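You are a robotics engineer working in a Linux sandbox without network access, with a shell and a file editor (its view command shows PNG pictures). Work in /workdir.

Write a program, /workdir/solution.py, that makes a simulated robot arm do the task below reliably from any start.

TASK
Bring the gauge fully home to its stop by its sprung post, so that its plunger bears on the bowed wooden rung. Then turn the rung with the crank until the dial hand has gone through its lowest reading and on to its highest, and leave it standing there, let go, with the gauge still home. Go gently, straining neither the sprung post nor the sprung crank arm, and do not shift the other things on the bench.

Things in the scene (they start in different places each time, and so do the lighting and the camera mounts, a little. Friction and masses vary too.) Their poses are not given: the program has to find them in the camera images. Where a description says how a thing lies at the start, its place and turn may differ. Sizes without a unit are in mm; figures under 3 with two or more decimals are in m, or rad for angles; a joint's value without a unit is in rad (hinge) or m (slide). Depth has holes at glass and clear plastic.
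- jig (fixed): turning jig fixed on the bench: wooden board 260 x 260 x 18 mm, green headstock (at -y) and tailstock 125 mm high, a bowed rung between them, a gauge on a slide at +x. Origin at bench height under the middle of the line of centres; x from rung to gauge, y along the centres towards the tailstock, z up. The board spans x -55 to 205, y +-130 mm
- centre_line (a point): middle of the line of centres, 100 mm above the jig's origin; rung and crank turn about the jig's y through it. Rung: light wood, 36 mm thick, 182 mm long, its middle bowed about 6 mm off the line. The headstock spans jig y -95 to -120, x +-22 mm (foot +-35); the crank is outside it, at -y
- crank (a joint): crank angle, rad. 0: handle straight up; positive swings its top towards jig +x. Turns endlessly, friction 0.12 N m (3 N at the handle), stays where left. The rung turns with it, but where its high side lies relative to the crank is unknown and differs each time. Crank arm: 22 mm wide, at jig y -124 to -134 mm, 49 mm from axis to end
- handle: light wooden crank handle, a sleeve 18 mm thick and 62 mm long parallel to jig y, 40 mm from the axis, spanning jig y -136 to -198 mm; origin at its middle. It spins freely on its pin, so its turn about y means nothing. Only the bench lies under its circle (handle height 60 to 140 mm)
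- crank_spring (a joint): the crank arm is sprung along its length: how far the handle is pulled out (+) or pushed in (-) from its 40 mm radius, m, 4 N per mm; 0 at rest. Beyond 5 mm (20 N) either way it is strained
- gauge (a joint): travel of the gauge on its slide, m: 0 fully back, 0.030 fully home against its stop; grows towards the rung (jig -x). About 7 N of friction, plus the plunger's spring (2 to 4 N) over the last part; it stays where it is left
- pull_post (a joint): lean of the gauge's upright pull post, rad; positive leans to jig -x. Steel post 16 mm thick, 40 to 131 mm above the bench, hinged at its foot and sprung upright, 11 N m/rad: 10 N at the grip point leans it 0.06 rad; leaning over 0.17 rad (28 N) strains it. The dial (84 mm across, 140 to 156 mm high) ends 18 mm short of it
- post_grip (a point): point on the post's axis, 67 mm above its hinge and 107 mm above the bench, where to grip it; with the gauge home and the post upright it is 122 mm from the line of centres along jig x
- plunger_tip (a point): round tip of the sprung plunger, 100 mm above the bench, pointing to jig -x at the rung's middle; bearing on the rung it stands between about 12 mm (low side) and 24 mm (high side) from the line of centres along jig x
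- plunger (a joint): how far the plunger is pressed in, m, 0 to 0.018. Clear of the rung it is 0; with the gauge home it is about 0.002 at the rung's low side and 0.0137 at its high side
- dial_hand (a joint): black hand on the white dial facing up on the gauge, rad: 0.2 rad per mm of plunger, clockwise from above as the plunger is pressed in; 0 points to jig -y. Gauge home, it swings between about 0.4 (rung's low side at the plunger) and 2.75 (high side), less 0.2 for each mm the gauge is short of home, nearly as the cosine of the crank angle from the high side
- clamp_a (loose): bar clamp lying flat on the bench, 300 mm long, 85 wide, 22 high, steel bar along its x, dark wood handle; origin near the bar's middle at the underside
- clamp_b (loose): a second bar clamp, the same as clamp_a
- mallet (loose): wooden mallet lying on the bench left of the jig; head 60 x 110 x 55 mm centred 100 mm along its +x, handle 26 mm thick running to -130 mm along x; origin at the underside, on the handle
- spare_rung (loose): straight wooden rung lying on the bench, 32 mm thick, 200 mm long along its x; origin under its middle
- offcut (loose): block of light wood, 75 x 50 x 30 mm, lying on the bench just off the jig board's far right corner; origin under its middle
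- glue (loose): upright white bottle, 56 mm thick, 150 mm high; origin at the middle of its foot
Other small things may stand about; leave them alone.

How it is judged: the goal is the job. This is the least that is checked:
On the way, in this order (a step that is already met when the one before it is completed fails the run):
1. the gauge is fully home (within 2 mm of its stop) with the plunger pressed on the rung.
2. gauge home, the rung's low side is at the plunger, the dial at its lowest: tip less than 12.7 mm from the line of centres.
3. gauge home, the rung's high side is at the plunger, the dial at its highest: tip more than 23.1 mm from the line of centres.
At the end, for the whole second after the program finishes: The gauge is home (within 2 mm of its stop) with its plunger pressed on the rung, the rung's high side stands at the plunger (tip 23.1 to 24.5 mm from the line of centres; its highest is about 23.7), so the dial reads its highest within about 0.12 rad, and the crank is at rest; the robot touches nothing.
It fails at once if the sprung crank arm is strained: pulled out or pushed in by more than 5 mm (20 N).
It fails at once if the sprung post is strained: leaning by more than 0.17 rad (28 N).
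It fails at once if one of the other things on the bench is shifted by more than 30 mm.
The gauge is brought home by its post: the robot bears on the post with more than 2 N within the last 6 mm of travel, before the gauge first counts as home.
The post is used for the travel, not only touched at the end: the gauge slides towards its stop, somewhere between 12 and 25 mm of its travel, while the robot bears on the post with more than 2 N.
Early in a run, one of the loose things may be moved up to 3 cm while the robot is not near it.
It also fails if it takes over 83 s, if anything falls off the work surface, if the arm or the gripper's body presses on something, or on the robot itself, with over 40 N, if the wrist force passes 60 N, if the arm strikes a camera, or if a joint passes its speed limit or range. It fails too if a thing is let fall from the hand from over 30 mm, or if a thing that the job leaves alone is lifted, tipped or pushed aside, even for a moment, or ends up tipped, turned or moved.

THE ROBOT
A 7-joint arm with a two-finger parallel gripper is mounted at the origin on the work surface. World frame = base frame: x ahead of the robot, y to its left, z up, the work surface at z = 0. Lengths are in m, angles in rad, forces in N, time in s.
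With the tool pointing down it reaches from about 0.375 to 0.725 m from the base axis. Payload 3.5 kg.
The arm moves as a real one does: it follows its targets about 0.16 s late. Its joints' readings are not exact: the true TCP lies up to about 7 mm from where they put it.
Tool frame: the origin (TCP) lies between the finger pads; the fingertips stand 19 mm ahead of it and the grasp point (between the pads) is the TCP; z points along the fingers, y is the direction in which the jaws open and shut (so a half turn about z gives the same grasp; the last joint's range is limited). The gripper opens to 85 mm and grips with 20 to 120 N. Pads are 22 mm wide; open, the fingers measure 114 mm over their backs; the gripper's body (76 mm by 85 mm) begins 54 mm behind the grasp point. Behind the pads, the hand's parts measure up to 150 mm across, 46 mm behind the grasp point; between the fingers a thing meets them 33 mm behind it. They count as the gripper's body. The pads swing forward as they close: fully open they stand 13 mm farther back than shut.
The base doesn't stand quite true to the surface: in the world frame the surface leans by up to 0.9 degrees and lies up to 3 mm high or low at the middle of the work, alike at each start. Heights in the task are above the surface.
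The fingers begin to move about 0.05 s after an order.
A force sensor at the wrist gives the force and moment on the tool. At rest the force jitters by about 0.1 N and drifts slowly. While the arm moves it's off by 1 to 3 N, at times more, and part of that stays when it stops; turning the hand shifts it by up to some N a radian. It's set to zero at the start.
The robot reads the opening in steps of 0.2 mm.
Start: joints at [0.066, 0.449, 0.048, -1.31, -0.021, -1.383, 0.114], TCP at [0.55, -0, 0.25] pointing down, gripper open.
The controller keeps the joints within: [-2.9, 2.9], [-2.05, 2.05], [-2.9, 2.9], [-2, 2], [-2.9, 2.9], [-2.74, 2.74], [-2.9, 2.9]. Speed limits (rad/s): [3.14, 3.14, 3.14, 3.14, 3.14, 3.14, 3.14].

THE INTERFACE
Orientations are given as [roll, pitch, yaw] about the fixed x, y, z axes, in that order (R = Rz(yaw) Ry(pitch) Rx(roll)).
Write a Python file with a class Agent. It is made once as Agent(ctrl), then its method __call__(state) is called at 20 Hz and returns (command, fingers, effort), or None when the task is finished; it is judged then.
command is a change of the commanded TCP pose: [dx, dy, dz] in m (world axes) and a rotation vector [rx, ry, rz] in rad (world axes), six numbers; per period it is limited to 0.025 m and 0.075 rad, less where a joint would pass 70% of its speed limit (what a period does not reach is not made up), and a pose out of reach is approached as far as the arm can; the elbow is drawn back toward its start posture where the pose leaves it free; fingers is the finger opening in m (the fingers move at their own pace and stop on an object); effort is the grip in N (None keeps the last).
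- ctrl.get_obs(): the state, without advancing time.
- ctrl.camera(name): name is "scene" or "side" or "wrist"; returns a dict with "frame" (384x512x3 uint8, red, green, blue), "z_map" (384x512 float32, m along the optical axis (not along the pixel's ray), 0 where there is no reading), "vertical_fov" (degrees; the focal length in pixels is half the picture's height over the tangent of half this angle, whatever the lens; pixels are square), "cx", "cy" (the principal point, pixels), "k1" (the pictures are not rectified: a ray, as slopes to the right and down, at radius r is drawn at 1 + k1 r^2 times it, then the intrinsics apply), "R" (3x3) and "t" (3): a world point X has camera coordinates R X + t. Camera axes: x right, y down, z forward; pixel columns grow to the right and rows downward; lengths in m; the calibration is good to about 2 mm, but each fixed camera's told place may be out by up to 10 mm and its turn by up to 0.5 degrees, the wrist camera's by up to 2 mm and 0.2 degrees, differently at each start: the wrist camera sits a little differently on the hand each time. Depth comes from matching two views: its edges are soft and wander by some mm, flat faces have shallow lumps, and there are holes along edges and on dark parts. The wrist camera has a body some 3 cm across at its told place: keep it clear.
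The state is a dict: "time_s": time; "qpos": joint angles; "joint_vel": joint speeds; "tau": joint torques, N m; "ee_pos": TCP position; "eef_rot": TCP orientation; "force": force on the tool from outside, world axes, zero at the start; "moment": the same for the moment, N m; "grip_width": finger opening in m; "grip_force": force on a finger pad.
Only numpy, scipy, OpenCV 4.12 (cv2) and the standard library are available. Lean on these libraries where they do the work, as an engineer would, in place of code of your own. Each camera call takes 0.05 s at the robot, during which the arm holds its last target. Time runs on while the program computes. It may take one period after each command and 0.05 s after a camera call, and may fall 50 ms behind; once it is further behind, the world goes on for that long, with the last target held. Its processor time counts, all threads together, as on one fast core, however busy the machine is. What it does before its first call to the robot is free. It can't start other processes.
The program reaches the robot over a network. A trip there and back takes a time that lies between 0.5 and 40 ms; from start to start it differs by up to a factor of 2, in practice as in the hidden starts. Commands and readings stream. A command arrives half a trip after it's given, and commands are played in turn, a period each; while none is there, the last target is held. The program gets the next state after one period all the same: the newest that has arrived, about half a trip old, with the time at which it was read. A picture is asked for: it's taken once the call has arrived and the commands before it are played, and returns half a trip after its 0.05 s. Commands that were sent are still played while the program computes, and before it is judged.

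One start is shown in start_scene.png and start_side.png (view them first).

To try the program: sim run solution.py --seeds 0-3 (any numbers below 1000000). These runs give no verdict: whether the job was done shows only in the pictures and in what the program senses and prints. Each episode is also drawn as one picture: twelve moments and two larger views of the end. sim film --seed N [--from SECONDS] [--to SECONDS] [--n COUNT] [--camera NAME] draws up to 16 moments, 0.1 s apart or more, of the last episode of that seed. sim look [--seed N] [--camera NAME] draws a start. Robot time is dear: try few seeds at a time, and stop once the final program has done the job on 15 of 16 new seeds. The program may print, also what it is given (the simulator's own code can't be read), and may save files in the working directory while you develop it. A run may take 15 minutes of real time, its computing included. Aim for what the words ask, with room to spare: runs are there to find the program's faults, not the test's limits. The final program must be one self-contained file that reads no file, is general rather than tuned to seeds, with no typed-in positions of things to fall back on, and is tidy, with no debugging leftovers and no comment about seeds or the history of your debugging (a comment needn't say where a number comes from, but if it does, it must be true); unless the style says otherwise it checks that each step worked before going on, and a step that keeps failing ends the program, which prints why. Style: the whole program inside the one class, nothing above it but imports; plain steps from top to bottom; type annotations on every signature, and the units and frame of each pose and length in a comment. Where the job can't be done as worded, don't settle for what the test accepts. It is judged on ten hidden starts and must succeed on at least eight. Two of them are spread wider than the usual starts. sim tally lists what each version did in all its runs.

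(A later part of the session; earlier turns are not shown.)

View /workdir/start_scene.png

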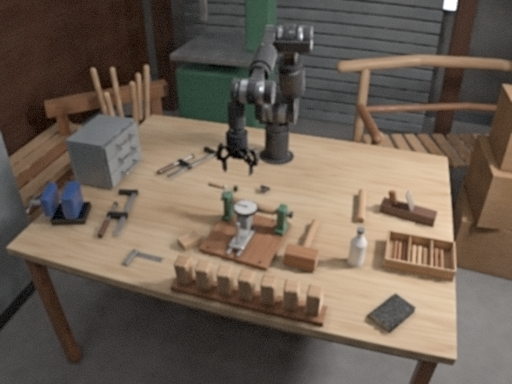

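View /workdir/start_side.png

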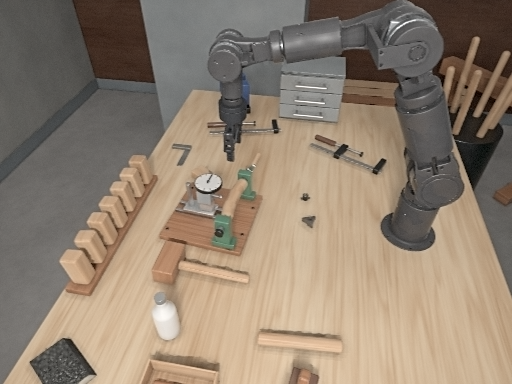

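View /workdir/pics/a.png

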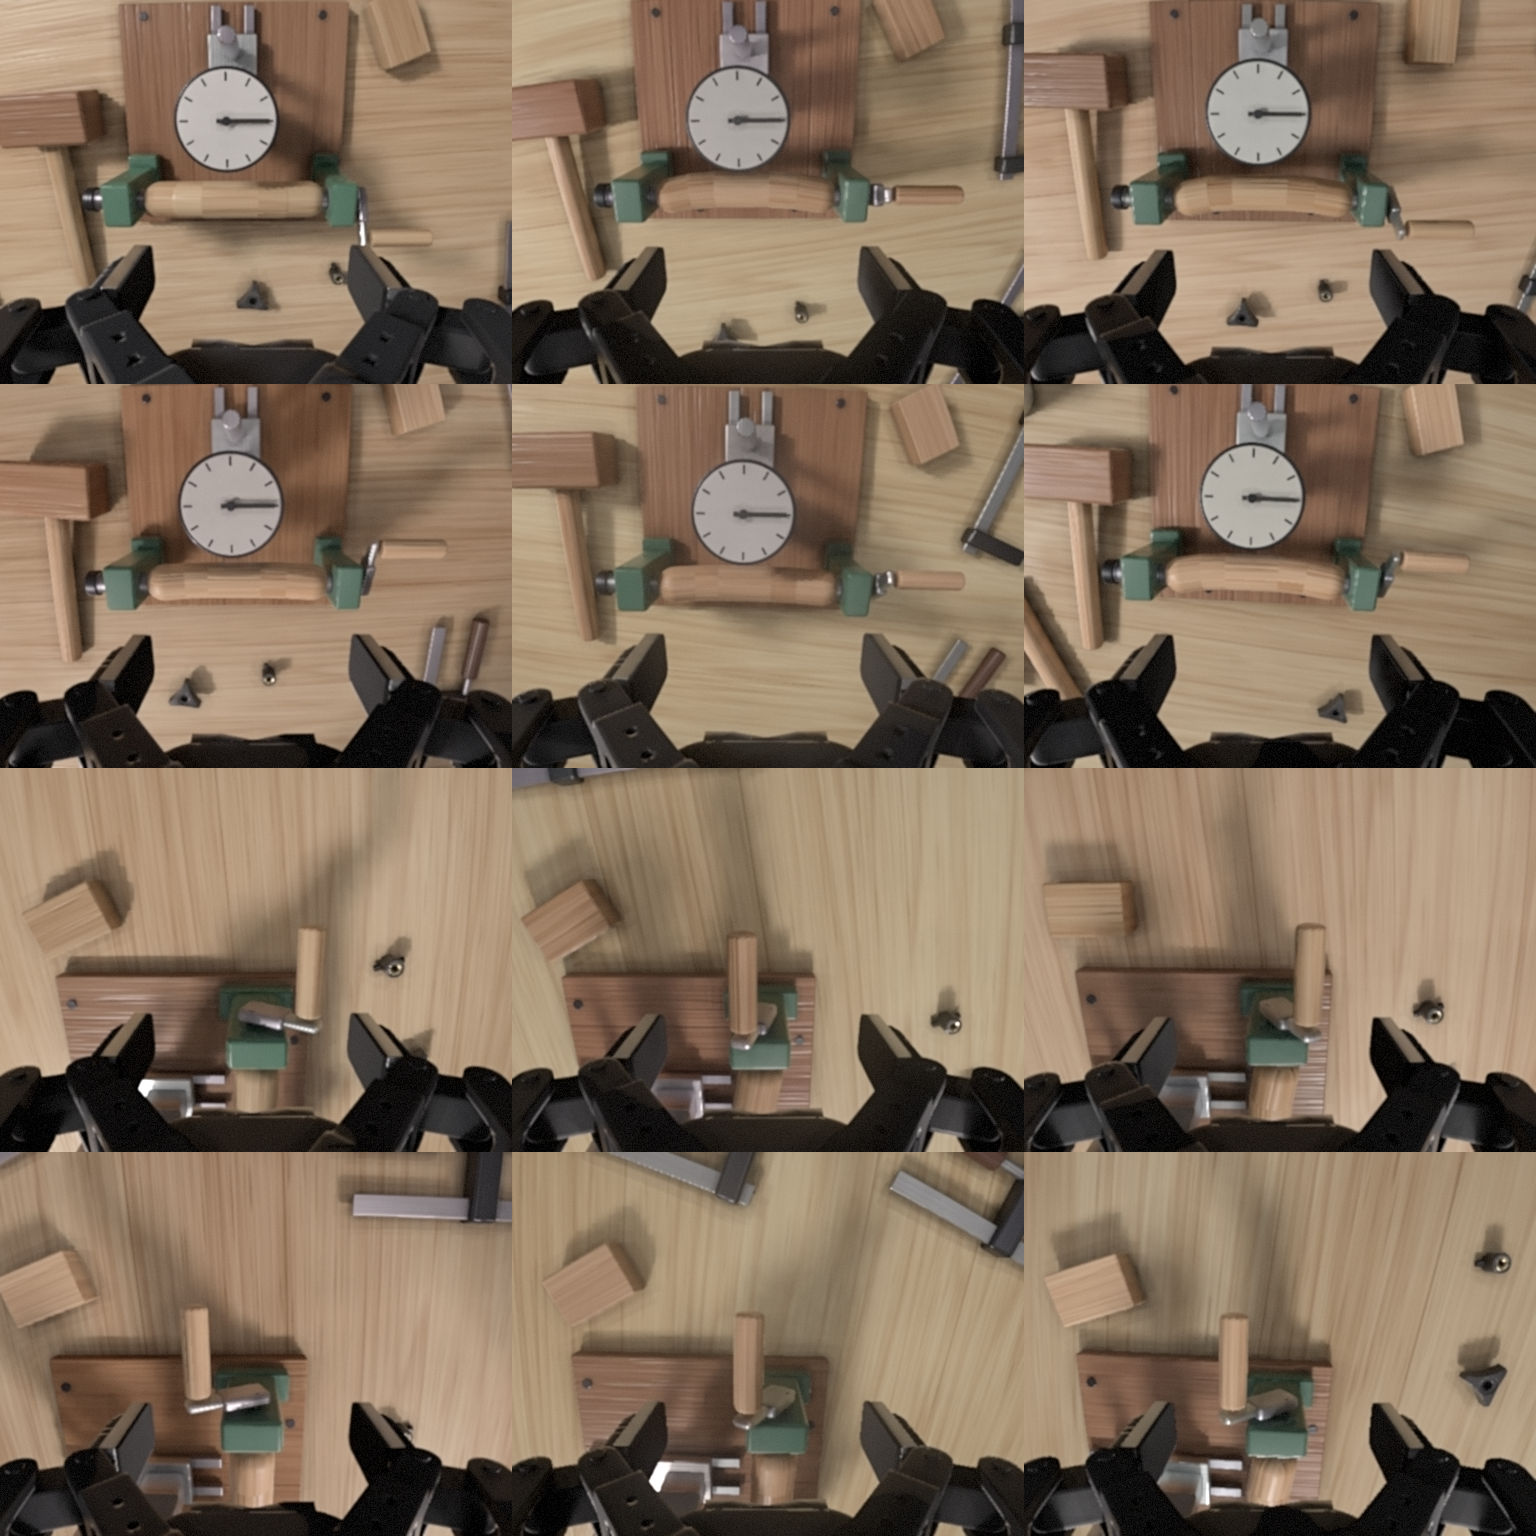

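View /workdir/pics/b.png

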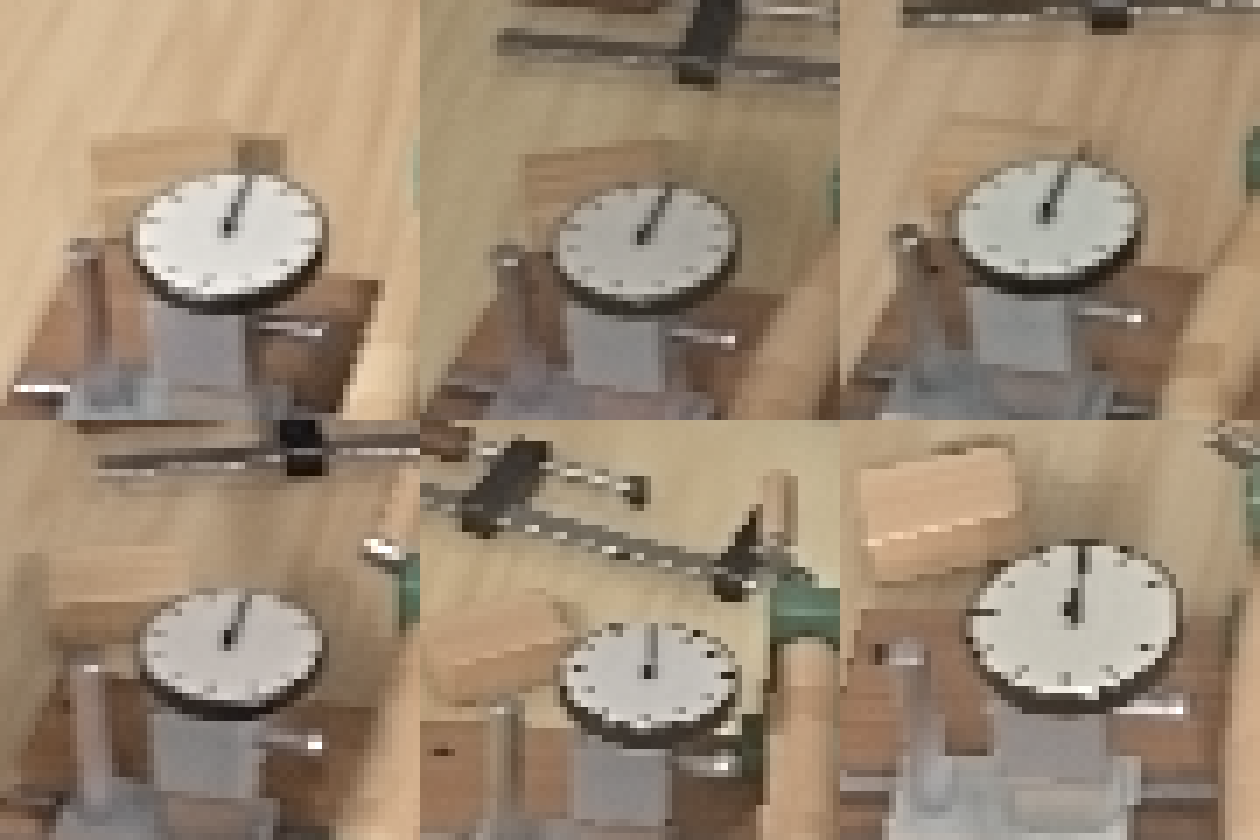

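```bash
cd /workdir; cat > solution.py <<'E'
from typing import Any, Generator, Optional

import cv2
import numpy as np
from scipy.optimize import least_squares
from scipy.spatial import cKDTree
from scipy.spatial.transform import Rotation


class Agent:
    """Pulls the gauge home by its post, then cranks the rung past the dial's lowest reading to its highest.

    Units are m, rad, N and s throughout. "World" is the robot's base frame. "Jig" has its origin on the
    bench under the middle of the line of centres, x towards the gauge, y towards the tailstock, z up.
    The crank angle is 0 with the handle up and grows towards jig +x. The rung's "phase" grows with the
    crank angle and is 0 with the high side at the plunger.
    """

    Command = tuple[np.ndarray, float, float]  # TCP step (m and rad, world), finger opening (m), grip (N)
    Steps = Generator[Command, None, Any]

    PERIOD = 0.05  # s
    LAG = 0.16  # s, by which the arm follows its target
    TRIES = 3

    # The jig's build (m, jig frame).
    AXIS_Z = 0.100
    STOCK_Y = 0.1075  # middle of either stock, from the origin
    STOCK_TOP_Z = 0.125
    RUNG_RADIUS = 0.018
    CRANK_RADIUS = 0.040
    HANDLE_RADIUS = 0.009
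    POST_HOME_X = 0.122
    POST_TOP_Z = 0.131
    DIAL_HOME_X = 0.054
    DIAL_FACE_Z = 0.152
    DIAL_HAND_Z = 0.155
    DIAL_FACE_RADIUS = 0.040
    # The dial's readings with the gauge home (rad).
    DIAL_LOW = 0.40
    DIAL_HIGH = 2.75

    # TCP places (m, jig frame).
    SURVEY = (0.025, -0.020, 0.300)  # the wrist camera sees stocks, rung, dial and post
    CLEAR_Z = 0.210  # the fingertips pass over the whole jig
    POST_GRIP_Z = 0.115  # high on the post, so that the knuckles stay above the dial
    HANDLE_GRIP_Y = -0.175  # far out on the handle, so that the gripper's body clears the crank arm

    OPEN = 0.085  # m, finger opening for looking
    AJAR = 0.050  # m, finger opening for going over the post or the handle
    GRIP = 25.0  # N
    STOP_FORCE = 17.0  # N: more than the slide and plunger take, well short of straining the post
    POST_GIVE = 0.010  # m, the farthest the TCP may go past the post's home place
    HOME_TOLERANCE = 0.0015  # m
    CRANK_SPEED = 0.7  # rad/s

    class Failure(Exception):
        """A step could not be done."""

    def __init__(self, ctrl: Any) -> None:
        self.ctrl = ctrl
        self.state: dict[str, Any] = {}
        self.opening = self.OPEN  # m, as last ordered
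        self.origin = np.zeros(3)  # m, the jig's origin in the world
        self.axes = np.eye(3)  # columns: the jig's axes in the world
        self.rays: dict[str, np.ndarray] = {}  # per camera: each pixel's ray at unit depth, camera frame
        self.steps = self.job()

    def __call__(self, state: dict[str, Any]) -> Optional[Command]:
        self.state = state
        try:
            return next(self.steps, None)
        except self.Failure as failure:
            print(f"Stopped at {state['time_s']:.1f} s: {failure}")
            return None

    # ---------------------------------------------------------------- the job

    def job(self) -> Steps:
        # 1. Find the jig, the gauge and the way the rung is bowed.
        self.find_jig_roughly()
        view = yield from self.survey()
        phase = self.find_rung_phase(view)

        # 2. The lowest reading has to come after homing: if the low side faces the plunger, turn it away.
        from_low = self.wrap(phase - np.pi)
        if abs(from_low) < 0.8:
            yield from self.grip_handle()
            yield from self.turn_crank(np.copysign(1.3, from_low) - from_low)
            yield from self.let_go()
            view = yield from self.survey()
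            phase = self.find_rung_phase(view)
            if abs(self.wrap(phase - np.pi)) < 0.8:
                raise self.Failure("the rung's low side could not be turned away from the plunger")

        # 3. Pull the gauge home, and see that it is there with the plunger pressed.
        for _ in range(self.TRIES):
            at_stop = yield from self.pull_gauge(self.find_post(view))
            view = yield from self.survey()
            short, reading = self.read_gauge(view)
            if at_stop and short < self.HOME_TOLERANCE and reading > self.DIAL_LOW / 2:
                break
        else:
            raise self.Failure(f"the gauge is not home: {short * 1000:.1f} mm short, dial at {reading:.2f} rad")
        print(f"Gauge home, dial at {reading:.2f} rad")

        # 4. Crank the shorter way to the low side and on to the high side, watching the dial.
        direction = 1.0 if phase > 0 else -1.0
        start = yield from self.grip_handle()
        high = start + direction * 2 * np.pi - phase  # crank angle at which the high side is expected
        log = yield from self.turn_crank(high - direction * 0.6 - start)
        high, lowest = self.fit_dial_swing(log, high)
        yield from self.turn_crank(high - self.crank_angle())
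        yield from self.let_go()

        # 5. See that the dial stands at its highest with the gauge still home.
        view = yield from self.survey()
        short, reading = self.read_gauge(view)
        print(f"Done: dial went down to {lowest:.2f} rad and stands at {reading:.2f} rad, short {short*1000:.2f}")

    # ---------------------------------------------------------------- handling

    def survey(self) -> Steps:
        """Looks down on the jig, refines its pose, and returns the wrist picture."""
        self.opening = self.OPEN
        for _ in range(self.TRIES):
            yield from self.move(self.to_world(self.SURVEY), self.tool_down(0.0))
            view = self.look("wrist")
            self.level_jig(view)
            head, tail = self.find_stock(view, -1), self.find_stock(view, 1)  # m, jig
            if head is not None and tail is not None:
                span = tail - head
                if abs(np.linalg.norm(span) - 2 * self.STOCK_Y) < 0.008:
                    self.origin = self.to_world([*(head + tail) / 2, 0.0])
                    self.axes = self.axes @ Rotation.from_euler("z", np.arctan2(-span[0], span[1])).as_matrix()
                    return view
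            self.find_jig_roughly()
        raise self.Failure("the wrist camera does not find the jig's two stocks")

    def pull_gauge(self, post: np.ndarray) -> Steps:
        """Grips the post (x, y in m, jig), pulls, and lets go. Returns whether the stop was felt."""
        self.opening = self.AJAR
        yield from self.move(self.to_world([*post, self.CLEAR_Z - 0.03]), self.tool_down(0.0))
        held = yield from self.descend_and_grip(self.to_world([*post, self.POST_GRIP_Z]), 0.016)
        pull = 0.0  # N, along jig -x
        if held:
            # Slow down as the pull nears the stop force, and give way across the slide.
            for _ in range(160):
                force = self.force()
                pull = force[0]
                x = self.tcp()[0]
                if pull > self.STOP_FORCE - 1.0 or x < self.POST_HOME_X - self.POST_GIVE:
                    break
                if np.abs(force[1:]).max() > 30.0:
                    break
                speed = np.clip(0.0012 * (self.STOP_FORCE - pull), 0.002, 0.012)  # m/s
                yield self.step(np.array([-speed, *self.give_way(force)[1:]]) * self.PERIOD)
            yield from self.hold(0.3)
            # Let the post come upright before the fingers open.
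            for _ in range(50):
                force = self.force()
                if force[0] < 2.5:
                    break
                speed = np.clip(0.001 * force[0], 0.003, 0.010)  # m/s
                yield self.step(np.array([speed, *self.give_way(force)[1:]]) * self.PERIOD)
        yield from self.let_go()
        return pull > self.STOP_FORCE - 3.0

    def grip_handle(self) -> Steps:
        """Grips the crank handle from above, jaws across it. Returns the crank angle (rad)."""
        for _ in range(self.TRIES):
            self.opening = self.OPEN
            yield from self.move(self.to_world([0.0, -0.165, self.CLEAR_Z]), self.tool_down(-np.pi / 2))
            view = self.look("wrist")
            # The arm's error differs from place to place, so the jig is located afresh from here.
            self.level_jig(view)
            head = self.find_stock(view, -1)  # m, jig
            if head is None:
                continue
            self.origin = self.to_world([head[0], head[1] + self.STOCK_Y, 0.0])
            angle = self.find_handle(view)
            if angle is None:
                continue
            grip = self.handle_place(angle)  # m, jig
            self.opening = self.AJAR
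            yield from self.move(self.to_world([*grip[:2], self.CLEAR_Z - 0.03]), self.tool_down(-np.pi / 2))
            if (yield from self.descend_and_grip(self.to_world(grip), 2 * self.HANDLE_RADIUS)):
                self.angle = angle
                return angle
            yield from self.let_go()
        raise self.Failure("the crank handle could not be found and gripped")

    def turn_crank(self, turn: float) -> Steps:
        """Carries the gripped handle round by `turn` (rad). Returns rows of (crank angle, dial reading), rad."""
        log = []
        goal = self.angle + turn
        speed = 0.0  # rad/s
        tick = 0
        while abs(goal - self.angle) > 1e-6:
            left = abs(goal - self.angle)
            speed = min(self.CRANK_SPEED, speed + 1.5 * self.PERIOD, np.sqrt(2.0 * left))
            angle = self.angle + np.copysign(min(speed * self.PERIOD, left), turn)
            # Give way along the crank arm and along the handle; this moves the circle to where the axis is.
            force = self.force()
            if np.linalg.norm(force) > 16.0 or self.state["grip_width"] < self.HANDLE_RADIUS:
                yield from self.let_go()
                raise self.Failure(f"the crank binds or the handle slipped (force {np.round(force, 1)} N, jig frame)")
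            now = self.crank_angle()
            radial = np.array([np.sin(now), 0.0, np.cos(now)])
            shift = self.give_way(radial * (force @ radial) + [0.0, force[1], 0.0]) * self.PERIOD  # m, jig
            self.origin = self.origin + self.axes @ shift
            yield self.step(self.handle_place(angle) - self.handle_place(self.angle) + shift)
            self.angle = angle
            tick += 1
            if tick % 7 == 0:
                dial = self.read_dial(self.ctrl.camera("side"))
                if dial is not None:
                    log.append((self.crank_angle(), dial[1]))
        yield from self.hold(0.3)
        return np.array(log).reshape(-1, 2)

    def descend_and_grip(self, place: np.ndarray, thickness: float) -> Steps:
        """Lowers the TCP to `place` (m, world) and grips. Returns whether a thing `thickness` (m) thick is held."""
        if not (yield from self.move(place, self.tool_rotation(), speed=0.08, force_limit=10.0)):
            return False
        self.force_zero = self.state["force"].copy()
        # Close slowly, and centre on whichever pad touches first.
        while self.opening > thickness - 0.006:
            self.opening -= 0.004 if self.opening > thickness + 0.014 else 0.0012
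            yield self.step(self.give_way(self.force()) * self.PERIOD)
        self.opening = 0.0
        for _ in range(12):
            yield self.step(self.give_way(self.force()) * self.PERIOD)
        return abs(self.state["grip_width"] - thickness) < 0.004

    def let_go(self) -> Steps:
        """Opens the fingers and lifts the hand straight up, clear of the jig."""
        self.opening = self.AJAR
        yield from self.hold(0.6)
        yield from self.move(self.to_world([*self.tcp()[:2], self.CLEAR_Z]), self.tool_rotation(), settle=0.0)

    # ---------------------------------------------------------------- motion

    def move(self, place: np.ndarray, rotation: Rotation, speed: float = 0.15, force_limit: float = 25.0,
             settle: float = 0.45) -> Steps:
        """Moves the TCP in a line to `place` (m, world) at a mean `speed` (m/s), then waits `settle` (s).

        Returns False, having stopped, if the wrist force changes by more than `force_limit` (N).
        """
        shift = place - self.state["ee_pos"]  # m, world
        turn = (rotation * self.tool_rotation().inv()).as_rotvec()  # rad, world
        duration = max(np.linalg.norm(shift) / speed, np.linalg.norm(turn) / 0.8, 0.5)
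        progress = (1 - np.cos(np.linspace(0, np.pi, int(duration / self.PERIOD) + 2))) / 2
        force_before = self.state["force"].copy()
        for share in np.diff(progress):
            if np.linalg.norm(self.state["force"] - force_before) > force_limit:
                return False
            yield np.concatenate([shift, turn]) * share, self.opening, self.GRIP
        yield from self.hold(settle)
        return True

    def hold(self, duration: float) -> Steps:
        """Keeps the target for `duration` (s)."""
        for _ in range(round(duration / self.PERIOD)):
            yield self.step(np.zeros(3))

    def step(self, shift: np.ndarray) -> Command:
        """The command that shifts the TCP's target by `shift` (m, jig axes)."""
        return np.concatenate([self.axes @ shift, np.zeros(3)]), self.opening, self.GRIP

    @staticmethod
    def give_way(force: np.ndarray) -> np.ndarray:
        """The velocity (m/s) with which the hand yields to `force` (N), in the same axes."""
        return np.clip(0.0004 * force, -0.005, 0.005)

    def force(self) -> np.ndarray:
        """Force on the tool since just before the grip (N, jig axes)."""
        return (self.state["force"] - self.force_zero) @ self.axes

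    def tcp(self) -> np.ndarray:
        """The TCP's place (m, jig)."""
        return self.to_jig(self.state["ee_pos"])

    def tool_rotation(self) -> Rotation:
        """The tool's orientation (world)."""
        return Rotation.from_euler("xyz", self.state["eef_rot"])

    def tool_down(self, yaw: float) -> Rotation:
        """The orientation (world) pointing down at the jig, turned by `yaw` (rad) from jaws along jig y."""
        return Rotation.from_matrix(self.axes) * Rotation.from_euler("xyz", [np.pi, 0.0, yaw])

    def handle_place(self, angle: float) -> np.ndarray:
        """The grip point on the handle (m, jig) at a crank angle (rad)."""
        radius = self.CRANK_RADIUS
        return np.array([radius * np.sin(angle), self.HANDLE_GRIP_Y, self.AXIS_Z + radius * np.cos(angle)])

    def crank_angle(self) -> float:
        """The angle (rad) of the gripped crank, counted in the same turn as the ordered angle."""
        x, _, z = self.tcp()
        return self.angle + self.wrap(np.arctan2(x, z - self.AXIS_Z) - self.angle)

    # ---------------------------------------------------------------- seeing

    def find_jig_roughly(self) -> None:
        """Sets the jig's pose to about 1 cm from its two green stocks and its white dial, in all cameras."""
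        green, white = [], []  # x, y in m, world
        for name in ("scene", "side", "wrist"):
            view = self.look(name)
            points, colours = view["points"], view["colours"]
            on_bench = (points[:, 0] > 0.2) & (np.hypot(points[:, 0], points[:, 1]) < 0.9)
            stock_high = (points[:, 2] > 0.05) & (points[:, 2] < 0.145)
            dial_high = np.abs(points[:, 2] - self.DIAL_FACE_Z) < 0.015
            green.append(points[on_bench & stock_high & self.is_green(colours), :2])
            white.append(points[on_bench & dial_high & (colours.min(axis=1) > 90), :2])
        cells = np.unique(np.round(np.vstack(green) / 0.004), axis=0) * 0.004
        if len(cells) < 20:
            raise self.Failure("no green stocks in sight")
        tree = cKDTree(cells)
        density = tree.query_ball_point(cells, 0.025, return_length=True)
        first = cells[tree.query_ball_point(cells[density.argmax()], 0.04)].mean(axis=0)
        spaced = np.abs(np.linalg.norm(cells - first, axis=1) - 2 * self.STOCK_Y) < 0.03
        if not spaced.any():
            raise self.Failure("only one green stock in sight")
        second = cells[tree.query_ball_point(cells[(density * spaced).argmax()], 0.04)].mean(axis=0)
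        middle, along = (first + second) / 2, (first - second) / np.linalg.norm(first - second)
        across = np.array([along[1], -along[0]])
        votes = [np.sum(np.linalg.norm(np.vstack(white) - middle - side * 0.075 * across, axis=1) < 0.04)
                 for side in (1, -1)]
        if votes[1] > votes[0]:
            across = -across
        self.origin = np.array([*middle, 0.0])
        self.axes = Rotation.from_euler("z", np.arctan2(across[1], across[0])).as_matrix()

    def level_jig(self, view: dict[str, Any]) -> None:
        """Sets the jig frame down on the bench plane seen in a wrist picture."""
        points = self.to_jig(view["points"][::11])
        bench = points[np.abs(points[:, 2] - np.percentile(points[:, 2], 20)) < 0.007]
        for tolerance in (0.004, 0.002, 0.002):
            terms = np.column_stack([bench[:, :2], np.ones(len(bench))])
            plane = np.linalg.lstsq(terms, bench[:, 2], rcond=None)[0]
            bench = points[np.abs(points[:, 2] - points[:, :2] @ plane[:2] - plane[2]) < tolerance]
        self.origin = self.to_world([0.0, 0.0, plane[2]])
        self.axes = self.axes @ Rotation.from_rotvec([plane[1], -plane[0], 0.0]).as_matrix()

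    def find_stock(self, view: dict[str, Any], side: int) -> Optional[np.ndarray]:
        """The middle (x, y in m, jig) of the top of the headstock (side -1) or tailstock (side 1)."""
        points = self.to_jig(view["points"])
        near = np.abs(points - [0.0, side * self.STOCK_Y, self.STOCK_TOP_Z]) < [0.045, 0.035, 0.004]
        top = points[near.all(axis=1) & self.is_green(view["colours"]), :2]
        if len(top) < 200:
            return None
        low, high = np.percentile(top, [3, 97], axis=0)
        print('stock',side,np.round((high-low)*1e3,1),np.round((high+low)*500,1),len(top))
        return (low + high) / 2 if abs(high[0] - low[0] - 0.041) < 0.007 else None

    def find_post(self, view: dict[str, Any]) -> np.ndarray:
        """The middle (x, y in m, jig) of the post's top."""
        points = self.to_jig(view["points"])
        short, _ = self.read_gauge(view)
        near = np.abs(points - [self.POST_HOME_X + short, 0.0, self.POST_TOP_Z]) < [0.014, 0.014, 0.005]
        print('post',np.round(points[near.all(axis=1)].mean(0)*1e3,1),near.all(axis=1).sum())
        return np.array([self.POST_HOME_X + short, 0.0])

    def find_rung_phase(self, view: dict[str, Any]) -> float:
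        """The rung's phase (rad, -pi to pi), from where its middle lies off the line of centres."""
        points = self.to_jig(view["points"]) - [0.0, 0.0, self.AXIS_Z]
        section = points[(np.abs(points) < [0.028, 0.025, 0.028]).all(axis=1) & (points[:, 2] > -0.005)][:, [0, 2]]
        if len(section) < 200:
            raise self.Failure("the rung is not in sight")
        bow = self.fit_circle(section, np.zeros(2), self.RUNG_RADIUS)  # x, z in m, from the line of centres
        print('bow',np.round(bow*1e3,1),np.hypot(*bow)*1e3)
        return self.wrap(np.arctan2(bow[0], bow[1]) - np.pi / 2)

    def find_handle(self, view: dict[str, Any]) -> Optional[float]:
        """The crank angle (rad), from the handle's surface in a wrist picture."""
        points = self.to_jig(view["points"]) - [0.0, -0.170, self.AXIS_Z]
        section = points[(np.abs(points) < [0.055, 0.020, 0.055]).all(axis=1)][:, [0, 2]]
        angles = np.linspace(-np.pi, np.pi, 126)
        centres = self.CRANK_RADIUS * np.column_stack([np.sin(angles), np.cos(angles)])
        votes = cKDTree(section).query_ball_point(centres + [0.0, 0.007], 0.006, return_length=True)
        if votes.max() < 100:
            return None
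        guess = centres[votes.argmax()]
        upper = (np.linalg.norm(section - guess, axis=1) < 0.014) & (section[:, 1] > guess[1])
        centre = self.fit_circle(section[upper], guess, self.HANDLE_RADIUS)  # x, z in m, from the axis
        print('handle',np.round(centre*1e3,1),np.hypot(*centre)*1e3,votes.max())
        if abs(np.linalg.norm(centre) - self.CRANK_RADIUS) > 0.004:
            return None
        return float(np.arctan2(centre[0], centre[1]))

    def read_gauge(self, view: dict[str, Any]) -> tuple[float, float]:
        """How far the gauge is short of home (m) and the dial's reading (rad), from a survey picture."""
        dial = self.read_dial(view)
        if dial is None:
            raise self.Failure("the wrist camera cannot read the dial")
        return dial[0][0] - self.DIAL_HOME_X, dial[1]

    def read_dial(self, view: dict[str, Any]) -> Optional[tuple[np.ndarray, float]]:
        """The dial's middle (x, y in m, jig) and its reading (rad), from any camera's picture."""
        # The face is the white disc in a plan view at its height; blue tells it best from wood.
        blue = view["frame"][..., 2].astype(np.float32)
        cell = 0.001  # m
        xs, ys = self.DIAL_HOME_X + cell * np.arange(-70, 96), cell * np.arange(-75, 76)
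        grid = np.stack(np.meshgrid(xs, ys, [self.DIAL_FACE_Z], indexing="ij"), axis=-1)[:, :, 0]
        radius = cell * np.hypot(*np.mgrid[-44:45, -44:45])
        disc = np.clip((self.DIAL_FACE_RADIUS - radius) / cell + 0.5, 0, 1) - 0.5
        disc = np.where((radius > 0.030) & (radius < 0.044), disc, 0.0)
        disc[disc < 0] *= -disc[disc > 0].sum() / disc[disc < 0].sum()
        match = cv2.matchTemplate(self.sample(view, blue, grid), disc.astype(np.float32), cv2.TM_CCORR)
        match = cv2.resize(match, None, fx=5, fy=5, interpolation=cv2.INTER_CUBIC)
        peak = (np.array(np.unravel_index(match.argmax(), match.shape)) - 2) / 5
        middle = np.array([xs[44], ys[44]]) + cell * peak

        # The hand is the darkest spoke. It points to jig -y at 0 and goes clockwise from above.
        readings = np.arange(-np.pi / 2, 1.5 * np.pi, 0.01)
        spokes = -np.column_stack([np.sin(readings), np.cos(readings), np.zeros_like(readings)])
        spots = [*middle, self.DIAL_HAND_Z] + spokes[:, None] * np.linspace(0.012, 0.030, 19)[:, None]
        shade = self.sample(view, blue, spots).mean(axis=1)
        darkness = 1 - shade / np.median(shade)
        if darkness.max() < 0.2:
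            return None
        hand = (darkness - 0.6 * darkness.max()).clip(0) * (np.abs(readings - readings[darkness.argmax()]) < 0.3)
        return middle, float(np.average(readings, weights=hand))

    def fit_dial_swing(self, log: np.ndarray, expected: float) -> tuple[float, float]:
        """The crank angle of the highest reading nearest `expected`, and the lowest reading seen (all rad)."""
        terms = np.column_stack([np.ones(len(log)), np.cos(log[:, 0] - expected), np.sin(log[:, 0] - expected)])
        mean, cos, sin = np.linalg.lstsq(terms, log[:, 1], rcond=None)[0]
        print('fit',mean,np.hypot(cos,sin),np.arctan2(sin,cos),np.round(log[:,1]-terms@[mean,cos,sin],2))
        return expected + np.arctan2(sin, cos), log[:, 1].min()

    def look(self, name: str) -> dict[str, Any]:
        """A camera's picture, with "points" (m, world) and "colours" for the pixels that have a depth."""
        view = self.ctrl.camera(name)
        depth = view["z_map"]
        if name not in self.rays:
            pixels = np.indices(depth.shape)[::-1].reshape(2, -1).T.astype(np.float64)
            slopes = cv2.undistortPoints(pixels[:, None], *self.lens(view))[:, 0]
            self.rays[name] = np.column_stack([slopes, np.ones(len(slopes))]).reshape(*depth.shape, 3)
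        seen = depth > 0
        points = (self.rays[name][seen] * depth[seen][:, None] - view["t"]) @ view["R"]
        return {**view, "points": points, "colours": view["frame"][seen].astype(np.float32)}

    def sample(self, view: dict[str, Any], image: np.ndarray, places: np.ndarray) -> np.ndarray:
        """The values of `image`, a channel of the view, at a grid of places (m, jig)."""
        points = self.to_world(places) @ view["R"].T + view["t"]  # m, camera
        slopes = points[..., :2] / points[..., 2:]
        slopes *= 1 + view["k1"] * (slopes ** 2).sum(axis=-1, keepdims=True)
        pixels = slopes * self.lens(view)[0][0, 0] + [view["cx"], view["cy"]]
        return cv2.remap(image, pixels.astype(np.float32), None, cv2.INTER_LINEAR)

    @staticmethod
    def lens(view: dict[str, Any]) -> tuple[np.ndarray, np.ndarray]:
        """The camera matrix (pixels) and distortion terms, as OpenCV takes them."""
        focal = view["frame"].shape[0] / 2 / np.tan(np.radians(view["vertical_fov"]) / 2)
        matrix = np.array([[focal, 0.0, view["cx"]], [0.0, focal, view["cy"]], [0.0, 0.0, 1.0]])
        return matrix, np.array([view["k1"], 0.0, 0.0, 0.0])

    @staticmethod
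    def is_green(colours: np.ndarray) -> np.ndarray:
        """Which rows of red, green, blue look like the stocks' paint."""
        return (colours[:, 1] > 1.06 * colours[:, 0] + 2) & (colours[:, 1] > 1.03 * colours[:, 2])

    @staticmethod
    def fit_circle(points: np.ndarray, guess: np.ndarray, radius: float) -> np.ndarray:
        """The centre of the circle of `radius` through most of the points (all m, in the points' frame)."""
        def misfit(centre: np.ndarray) -> np.ndarray:
            return np.linalg.norm(points - centre, axis=1) - radius

        return least_squares(misfit, guess, loss="cauchy", f_scale=0.001, x_scale=0.001).x

    def to_world(self, places: Any) -> np.ndarray:
        """Places (m, jig) as places in the world (m)."""
        return np.asarray(places) @ self.axes.T + self.origin

    def to_jig(self, places: np.ndarray) -> np.ndarray:
        """Places (m, world) as places in the jig frame (m)."""
        return (places - self.origin) @ self.axes

    @staticmethod
    def wrap(angle: float) -> float:
        """The same direction between -pi and pi (rad)."""
        return float((angle + np.pi) % (2 * np.pi) - np.pi)
E
cat > off.py <<'E'
import pickle,numpy as np,time
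from solution import *
class C:
    def camera(s,n): return s.v
for i in range(6):
    D=pickle.load(open(f'data/look_{i}.pkl','rb')); c=C(); a=Agent(c); print('---',i)
    a.origin=D['o']; a.axes=Rotation.from_euler('z',D['yaw']).as_matrix()
    c.v=D['survey']; v=a.look('wrist')
    for k in range(2):
        a.level_jig(v); h,t=a.find_stock(v,-1),a.find_stock(v,1); sp=t-h
        a.origin=a.to_world([*(h+t)/2,0]); a.axes=a.axes@Rotation.from_euler("z", np.arctan2(-sp[0], sp[1])).as_matrix()
    print(a.axes[:,2],a.read_dial(v)); a.find_post(v); print('phase',a.find_rung_phase(v)); a.find_handle(v)
    o=a.origin.copy()
    c.v=D['crank']; v=a.look('wrist'); a.level_jig(v); h=a.find_stock(v,-1); a.origin=a.to_world([h[0],h[1]+a.STOCK_Y,0]); print(a.axes[:,2],(a.origin-o)*1e3); a.find_handle(v)
    t=time.time(); print('side',a.read_dial(D['side']),time.time()-t)
E
python3 off.py
```

```text
--- 0
stock -1 [36.1 22.2] [  -3.  -109.2] 977
stock 1 [38.2 24.5] [ -4.2 103.6] 1122
stock -1 [36.1 22.1] [   0.  -106.4] 977
stock 1 [38.2 24.5] [ -0.  106.5] 1122
[0.00550137 0.00207812 0.99998271] (array([ 0.078 , -0.0004]), 0.0076147133693818415)
post [145.2  -0.9 129.9] 214
bow [-0.3  5.5] 5.525342194944773
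phase -1.6261282036893399
handle [-36.9  18.5] 41.301329411029755 441
stock -1 [36.9 21.2] [  -3.5 -108.4] 1632
[0.00695492 0.00132214 0.99997494] [-3.58496016 -0.62718748 -0.25389859]
handle [-35.4  18.7] 40.04593531885264 1065
side (array([0.0814, 0.0122]), 0.004738182740572386) 0.021970272064208984
--- 1
stock -1 [37.  20.3] [   0.8 -109.3] 921
stock 1 [37.  25.6] [1.000e-01 1.037e+02] 1128
stock -1 [37.  20.3] [   0.  -106.5] 921
stock 1 [36.9 25.5] [ -0.  106.5] 1128
[0.00716655 0.00189996 0.99997252] (array([0.0738, 0.0004]), -0.04446342293051259)
post [1.417e+02 1.000e-01 1.306e+02] 184
bow [4.6 0.1] 4.556896789616678
phase -0.025432666748897326
handle [ 8.6 38.5] 39.48249533550587 575
stock -1 [36.8 19.6] [  -1.4 -107.7] 1270
[0.00618534 0.00144575 0.99997983] [-1.39719595e+00  1.04215330e-03  1.78290523e-01]
handle [10.3 38.8] 40.10805850716646 1286
side (array([0.0744, 0.0168]), -0.012736929753973534) 0.022475719451904297
--- 2
stock -1 [36.4 21.4] [  -2.8 -114.2] 962
stock 1 [36.8 24.6] [-1.3 98.1] 1125
stock -1 [36.4 21.4] [  -0.  -106.2] 962
stock 1 [36.8 24.5] [  0.  106.2] 1125
[0.00806436 0.00257018 0.99996418] (array([0.0808, 0.0004]), -0.053303360299350136)
post [148.4  -0.3 129.9] 219
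bow [ 3.8 -2.3] 4.47877079115612
phase 0.5500700526268814
handle [-20.   34.5] 39.90427050093891 505
stock -1 [36.3 20.8] [  -0.9 -107.7] 1578
[ 7.23545679e-03 -1.13368248e-04  9.99973817e-01] [-0.91782362 -0.08779467 -0.03044153]
handle [-18.7  34.8] 39.48125228611214 1328
side (array([0.0866, 0.0164]), -0.02400068414610103) 0.022720813751220703
--- 3
stock -1 [37.5 21.4] [  -1.6 -113.6] 997
stock 1 [36.8 24.5] [ -2.5 100.4] 1103
stock -1 [37.5 21.5] [  -0. -107.] 997
stock 1 [36.8 24.5] [ -0. 107.] 1103
[6.85615230e-03 7.54364393e-04 9.99976212e-01] (array([0.0752, 0.0004]), -0.05408263450527136)
post [142.8   0.3 130.1] 215
bow [-1.  -5.8] 5.915183790907925
phase 1.7333181967312496
handle [35.1 15.4] 38.31494824844436 518
stock -1 [36.7 21.1] [  -1.4 -106.8] 1689
[0.00580171 0.00127259 0.99998236] [-1.36146931  0.75440803  0.20843625]
handle [36.9 15.5] 40.07033451429215 1092
side (array([0.0786, 0.0116]), -0.03416633467499774) 0.022555828094482422
--- 4
stock -1 [36.6 20.6] [  -8.4 -111. ] 926
stock 1 [37.3 24.6] [ -3.2 101.3] 1093
stock -1 [36.6 20.4] [  -0.  -106.1] 926
stock 1 [37.3 24.4] [-1.000e-01  1.062e+02] 1093
[0.00372061 0.00177439 0.9999915 ] (array([ 0.0732, -0.0004]), -0.011527061235744398)
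post [140.   -0.4 130. ] 221
bow [-0.8 -6.5] 6.593122495029897
phase 1.6975110064777494
handle [17.9 33.7] 38.14291352156805 555
stock -1 [35.4 21.1] [  -3.2 -108.1] 1532
[0.00745908 0.00428068 0.99996302] [-3.14355426 -0.89945851 -0.35112211]
handle [19.8 33.9] 39.25575504147542 1321
side (array([0.068 , 0.0296]), 1.9772946810213103) 0.02152228355407715
--- 5
stock -1 [37.4 21.2] [  -2.7 -106.7] 966
stock 1 [35.9 25.6] [  7.1 105. ] 1138
stock -1 [37.5 21. ] [  -0.2 -105.7] 966
stock 1 [36.2 25.4] [ -0. 106.] 1138
[0.00568473 0.0042865  0.99997465] (array([ 0.0768, -0.0004]), -0.05013479217184335)
post [144.2  -1.2 129.8] 268
bow [ 3.2 -4.2] 5.284964487611566
phase 0.9186677269191179
handle [29.5 24. ] 38.02524071810213 507
stock -1 [36.4 20. ] [  -0.8 -108.3] 1554
[0.00821502 0.00180406 0.99996463] [-0.7330457  -0.84121708 -0.45970211]
handle [30.7 24.5] 39.292575224234376 1161
side (array([ 0.0748, -0.0018]), 0.0012352688692531684) 0.020525455474853516
```

```bash
cd /workdir; cat > off2.py <<'E'
import pickle,numpy as np,time
from solution import *
class C:
    def camera(s,n): return s.v
rows=[]
for i in (0,1,4):
    D=pickle.load(open(f'data/look_{i}.pkl','rb')); c=C(); a=Agent(c)
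    a.origin=D['o']; a.axes=Rotation.from_euler('z',D['yaw']).as_matrix()
    c.v=D['survey']; v=a.look('wrist')
    for k in range(2):
        a.level_jig(v); h,t=a.find_stock(v,-1),a.find_stock(v,1); sp=t-h
        a.origin=a.to_world([*(h+t)/2,0]); a.axes=a.axes@Rotation.from_euler("z", np.arctan2(-sp[0], sp[1])).as_matrix()
    def o(v,cx,cy,z):
        s=np.arange(50,-50,-.25)*1e-3; g=np.stack(np.meshgrid(cx+s,cy+s,[z],indexing='ij'),-1)[:,:,0]
        im=a.sample(v,v['frame'],g)[...,::-1].copy()
        if z<.13: cv2.rectangle(im,(150,112),(250,288),(0,0,255),1)
        else: cv2.circle(im,(200,200),168,(0,0,255),1); cv2.line(im,(0,200),(400,200),(0,0,255))
        return im
    r=[o(v,0,.1075,.125),o(v,0,-.1075,.125),o(v,*a.read_dial(v)[0],.152)]
    c.v=D['crank']; v=a.look('wrist'); a.level_jig(v); h=a.find_stock(v,-1); a.origin=a.to_world([h[0],h[1]+a.STOCK_Y,0]); r.append(o(v,0,-.1075,.125))
    rows.append(np.hstack(r))
cv2.imwrite('pics/a.png',np.vstack(rows))
E
python3 off2.py >/dev/null
```

View /workdir/pics/a.png

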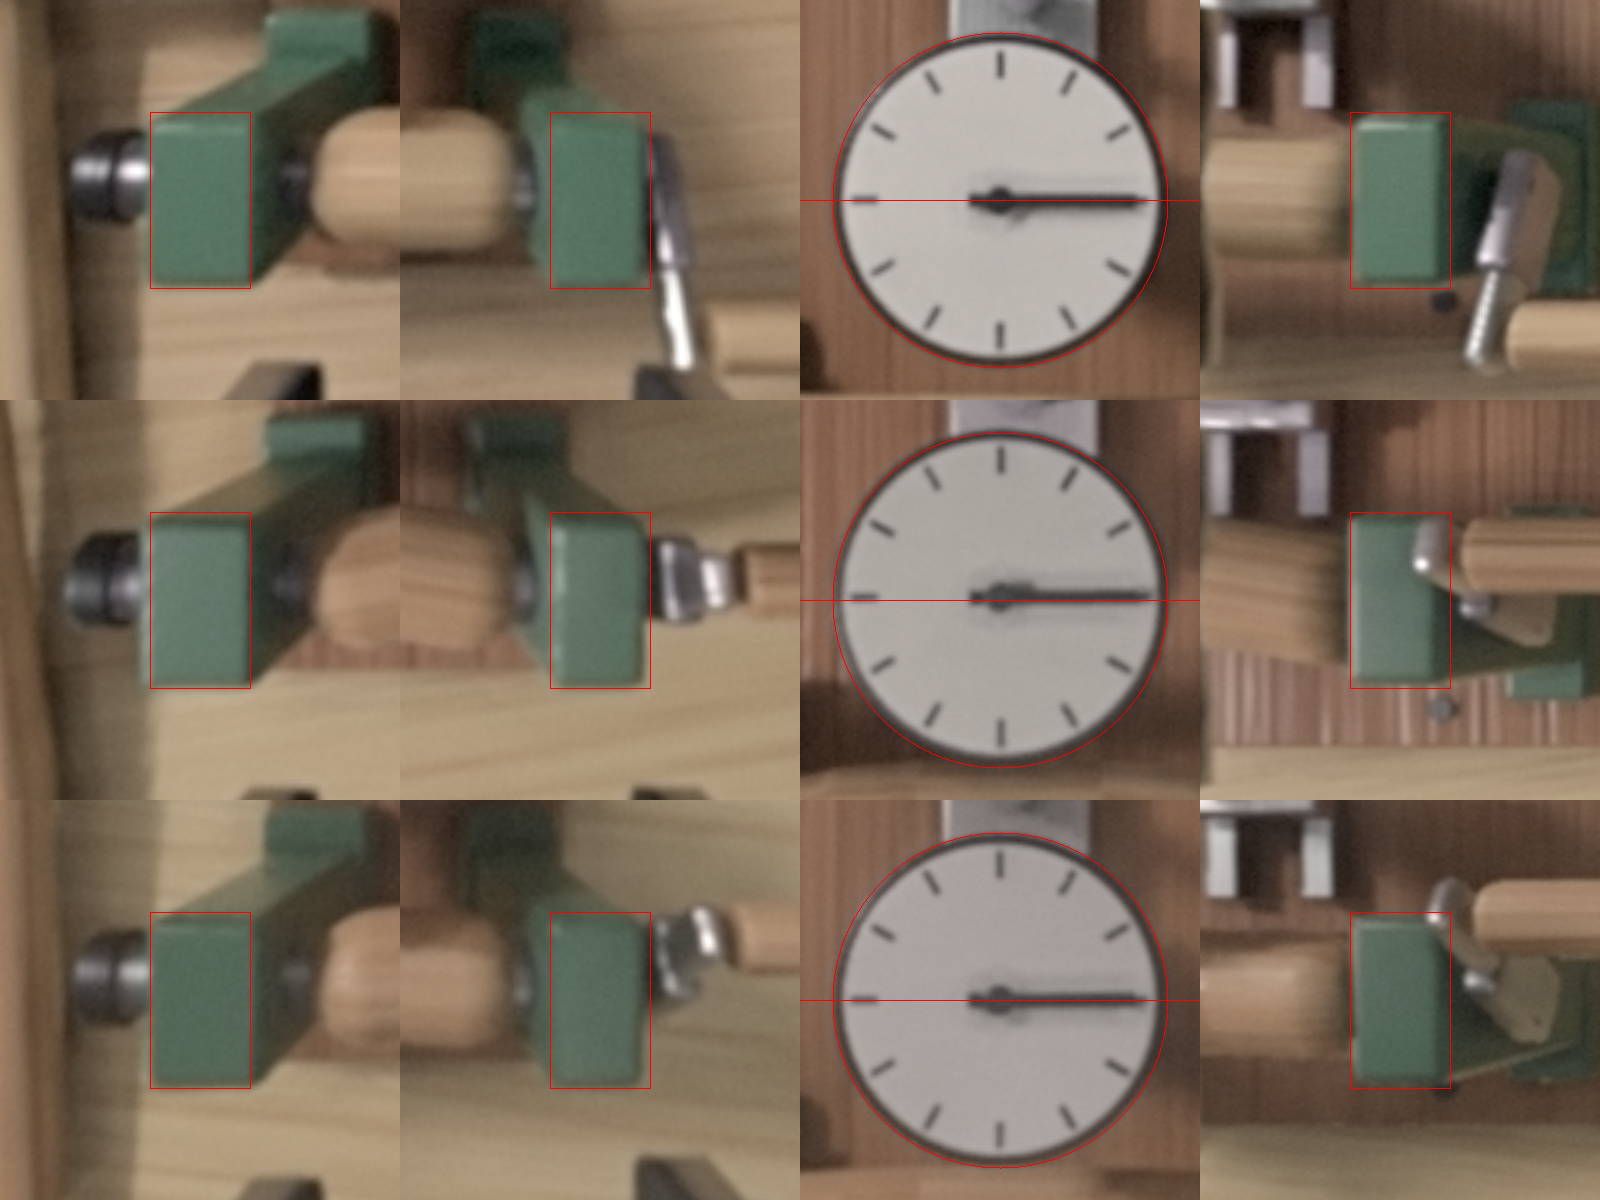

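```bash
cd /workdir; python3 - <<'E'
s=open('solution.py').read()
a=s.index("        print('stock'"); b=s.index("    def find_post")
s=s[:a]+'''        if abs(high[0] - low[0] - 0.038) > 0.007:
            return None
        # Seen aslant, the top's soft edges lean towards the camera.
        sight = self.to_jig(-view["R"].T @ view["t"]) - [*(low + high) / 2, self.STOCK_TOP_Z]
        return (low + high) / 2 - 0.0035 * sight[:2] / sight[2]

'''+s[b:]
a=s.index("        # The face is the white disc"); b=s.index("    def fit_dial_swing")
s=s[:a]+'''        # The face is the white disc in a plan view at its height; wood is as bright but lacks blue.
        red, _, blue = cv2.split(view["frame"].astype(np.float32))
        cell = 0.001  # m
        xs, ys = self.DIAL_HOME_X + cell * np.arange(-70, 101), cell * np.arange(-75, 76)
        grid = np.stack(np.meshgrid(xs, ys, [self.DIAL_FACE_Z], indexing="ij"), axis=-1)[:, :, 0]
        plan = self.sample(view, np.maximum(3 * blue - 2 * red, 0), grid)
        radius = cell * np.hypot(*np.mgrid[-44:45, -44:45])
        disc = np.clip((self.DIAL_FACE_RADIUS - radius) / cell + 0.5, 0, 1) - 0.5 * (radius < 0.043)
        match = cv2.matchTemplate(plan, disc.astype(np.float32), cv2.TM_CCORR)
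        peak = np.argwhere(match > 0.97 * match.max())
        peak = np.average(peak, axis=0, weights=match[tuple(peak.T)] - 0.97 * match.max())
        middle = np.array([xs[44], ys[44]]) + cell * peak

        # The hand is the darkest spoke. It points to jig -y at 0 and goes clockwise from above.
        hub = np.array([*middle, self.DIAL_HAND_Z])
        readings = np.arange(-np.pi / 2, 1.5 * np.pi, 0.02)
        spokes = -np.column_stack([np.sin(readings), np.cos(readings), np.zeros_like(readings)])
        along = np.linspace(0.008, 0.030, 23)  # m, from the hub
        shade = self.sample(view, blue, hub + spokes[:, None] * along[:, None]).mean(axis=1)
        if shade.min() > 0.8 * np.median(shade):
            return None
        # A line through the hand's dark core gives its direction, even if the hub is a little off.
        reading, spoke = readings[shade.argmin()], spokes[shade.argmin()]
        along, across = np.linspace(-0.004, 0.030, 35), np.linspace(-0.006, 0.006, 25)  # m, from the hub
        strip = self.sample(view, blue, hub + along[:, None, None] * spoke
                            + across[:, None] * np.cross(spoke, [0.0, 0.0, 1.0]))
        core = np.maximum((np.median(shade) + strip.min(axis=1, keepdims=True)) / 2 - strip, 1e-6)
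        slope = np.polyfit(along, core @ across / core.sum(axis=1), 1)[0]
        return middle, float(reading + np.arctan(slope))

'''+s[b:]
s=s.replace("DIAL_FACE_RADIUS = 0.040","DIAL_FACE_RADIUS = 0.0395")
open('solution.py','w').write(s)
E
python3 off.py
cat > mkdev.sh <<'E'
sed 's/^class Agent:/class Base:/' solution.py > dev.py
cat >> dev.py <<'F'

import pickle
class Spy:
    def __init__(s,c,a): s.c=c; s.a=a
    def camera(s,n):
        v=s.c.camera(n); w=dict(v)
        if n=='side' and len(s.a.L)>1: w['z_map']=None
        s.a.V.append((n,s.a.state['time_s'],w,s.a.origin.copy(),s.a.axes.copy())); return v
class Agent(Base):
    def __init__(s,c):
        super().__init__(Spy(c,s)); s.L=[]; s.V=[]; s.force_zero=np.zeros(3)
    def __call__(s,st):
        r=super().__call__(st)
        g=s.steps; names=[]
        while g is not None and g.gi_frame is not None: names.append(g.gi_code.co_name); g=g.gi_yieldfrom
        s.L.append((st['time_s'],'/'.join(names[1:]),s.tcp(),s.force(),st['grip_width'],st['grip_force'],getattr(s,'angle',0.),s.origin.copy(),st['qpos']))
        if r is None:
            import os
            n=f"{os.getpid()}_{int(abs(s.origin[0])*1e5)}"
            pickle.dump((s.L,s.V),open(f'/workdir/data/run_{n}.pkl','wb')); print('log',n,np.round(s.origin,3))
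        return r
F
E
sh mkdev.sh
```

```text
--- 0
[0.00550137 0.00207812 0.99998271] (array([ 0.07907117, -0.00042624]), -0.0036958799316683787)
post [146.3  -1.2 129.9] 214
bow [0.8 5.5] 5.57409194340325
phase -1.4292322952270962
handle [-35.8  18.5] 40.31979952491185 411
[0.00695492 0.00132214 0.99997494] [-2.38519385  1.20870843 -0.26286837]
handle [-35.4  18.7] 39.98929979784544 1054
side (array([0.081421  , 0.01014591]), -0.010154308244021599) 0.014069557189941406
--- 1
[0.00716655 0.00189996 0.99997252] (array([0.07511397, 0.00039695]), 0.003748797754376143)
post [ 1.428e+02 -1.000e-01  1.306e+02] 184
bow [5.6 0.1] 5.586094077520754
phase -0.022064515587216782
handle [ 9.6 38.5] 39.71662377645084 577
[0.00618534 0.00144575 0.99997983] [-0.02556184  1.7331367   0.16650572]
handle [10.2 38.7] 40.06744559977678 1280
side (array([0.07411389, 0.01490279]), -0.006000061619890591) 0.014604568481445312
--- 2
[0.00806436 0.00257018 0.99996418] (array([8.23573651e-02, 7.28365445e-05]), 0.004573473155236041)
post [149.5  -0.5 129.9] 219
bow [ 4.9 -2.3] 5.437023152348378
phase 0.44649877891637146
handle [-18.9  34.5] 39.32583351593244 498
[ 7.23545679e-03 -1.13368248e-04  9.99973817e-01] [ 0.31834825  1.73920957 -0.03933314]
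handle [-18.6  34.7] 39.420494228060626 1314
side (array([0.08651947, 0.0144833 ]), -0.027875494184138636) 0.014066934585571289
--- 3
[6.85615230e-03 7.54364393e-04 9.99976212e-01] (array([0.07633814, 0.00018181]), 0.004155837246047983)
post [1.438e+02 1.000e-01 1.301e+02] 215
bow [ 0.1 -5.8] 5.838373710509999
phase 1.5500853099832348
handle [36.2 15.4] 39.30133632687251 523
[0.00580171 0.00127259 0.99998236] [-0.18865674  2.65879657  0.19796476]
handle [36.9 15.5] 40.07996139339095 1082
side (array([0.07847616, 0.00971208]), 0.00430840365640154) 0.018179655075073242
--- 4
[0.00372061 0.00177439 0.9999915 ] (array([ 0.07430164, -0.00022543]), -0.010712044664386411)
post [141.1  -0.6 130. ] 221
bow [ 0.3 -6.5] 6.550034352480673
phase 1.5232812754822893
handle [19.  33.7] 38.69351846834205 544
[0.00745908 0.00428068 0.99996302] [-2.39984808  1.16892017 -0.36138226]
handle [20.  33.9] 39.36476683375804 1313
side (array([0.08297791, 0.03078189]), -0.033009683442294185) 0.012848138809204102
--- 5
[0.00568473 0.0042865  0.99997465] (array([ 0.07828036, -0.00053414]), 0.00029812472361010617)
post [145.3  -1.4 129.8] 268
bow [ 4.2 -4.2] 5.971856346566495
phase 0.7800962485508833
handle [30.6 24. ] 38.88128266836517 530
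[0.00821502 0.00180406 0.99996463] [-5.37567760e-04  1.23871610e+00 -4.66522355e-01]
handle [30.9 24.5] 39.36905003725024 1148
side (array([ 0.07482337, -0.00399026]), 0.020030375631601295) 0.014330148696899414
```

```bash
cd /workdir; sed -i 's/cell \* np.arange(-70, 101), cell \* np.arange(-75, 76)/cell * np.arange(-85, 101), cell * np.arange(-100, 101)/' solution.py; sh mkdev.sh; sim run dev.py --seeds 4-5
cat > pl.py <<'E'
import pickle,sys,numpy as np
L,V=pickle.load(open(f'data/run_{sys.argv[1]}.pkl','rb')); k=int(sys.argv[2]) if len(sys.argv)>2 else 4
np.set_printoptions(precision=1,suppress=True,floatmode='fixed')
for i,l in enumerate(L):
    if i%k==0 and ('survey' not in l[1]) and not l[1].endswith(('grip_handle/move','let_go/move','gauge/move')):
        p=l[2]; r=np.array([p[0],0,p[2]-.1]); R=np.linalg.norm(r); r/=R
        print(f'{l[0]:.2f} {l[1][-28:]:28s}',p*1e3,l[3],f'w {l[4]*1e3:.1f} g {l[5]:.0f}',(f'a {l[6]:.2f} R {R*1e3:.1f} Fr {l[3]@r:.1f} Ft {l[3]@[r[2],0,-r[0]]:.1f} {l[7]*1e3}' if 'turn' in l[1] else ''))
E
```

```text
seed 4: ran (36.62 s, 0.22 s of it while the program computed)
  peaks (forces smoothed over 0.04 s; joint_speed as a share of its limit): {'wrist_N': 16.58, 'joint_speed': 0.31}
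  printed:
    bow [5.9 0.2] 5.905642132205961
    post [1.432e+02 1.000e-01 1.302e+02] 184
    Gauge home, dial at 2.75 rad
    handle [10.  38.7] 39.9585935301425 1252
    fit 1.4488815594968443 1.1652543766355403 -0.021547066684088133 [ 0.09  0.1   0.06  0.02 -0.04 -0.08 -0.09 -0.05 -0.07 -0.04  0.02  0.06
      0.08  0.09  0.07  0.03 -0.   -0.07 -0.07 -0.08 -0.08 -0.01  0.    0.06]
    Done: dial went down to 0.38 rad and stands at 2.75 rad, short -0.74
    log 6840_53887 [ 0.539 -0.05   0.002]
seed 5: ran (35.33 s, 0.39 s of it while the program computed)
  peaks (forces smoothed over 0.04 s; joint_speed as a share of its limit): {'wrist_N': 16.38, 'joint_speed': 0.3}
  printed:
    bow [1.  5.5] 5.611324724907152
    post [146.4  -1.2 130.1] 246
    Gauge home, dial at 1.70 rad
    handle [-34.7  18.7] 39.387687342215976 991
    fit 1.4417684076405846 1.123786376976537 -0.05758348718092945 [-0.04 -0.08 -0.01 -0.01  0.01  0.03  0.06  0.05  0.03  0.02 -0.01 -0.05
     -0.06 -0.05 -0.08 -0.04  0.04  0.07  0.1 ]
    Done: dial went down to 0.37 rad and stands at 2.75 rad, short -0.80
    log 6842_47689 [0.477 0.034 0.004]
seed 4 drawn, picture: /workdir/pics/film_14_4.png
seed 5 drawn, picture: /workdir/pics/film_14_5.png
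2 run
```

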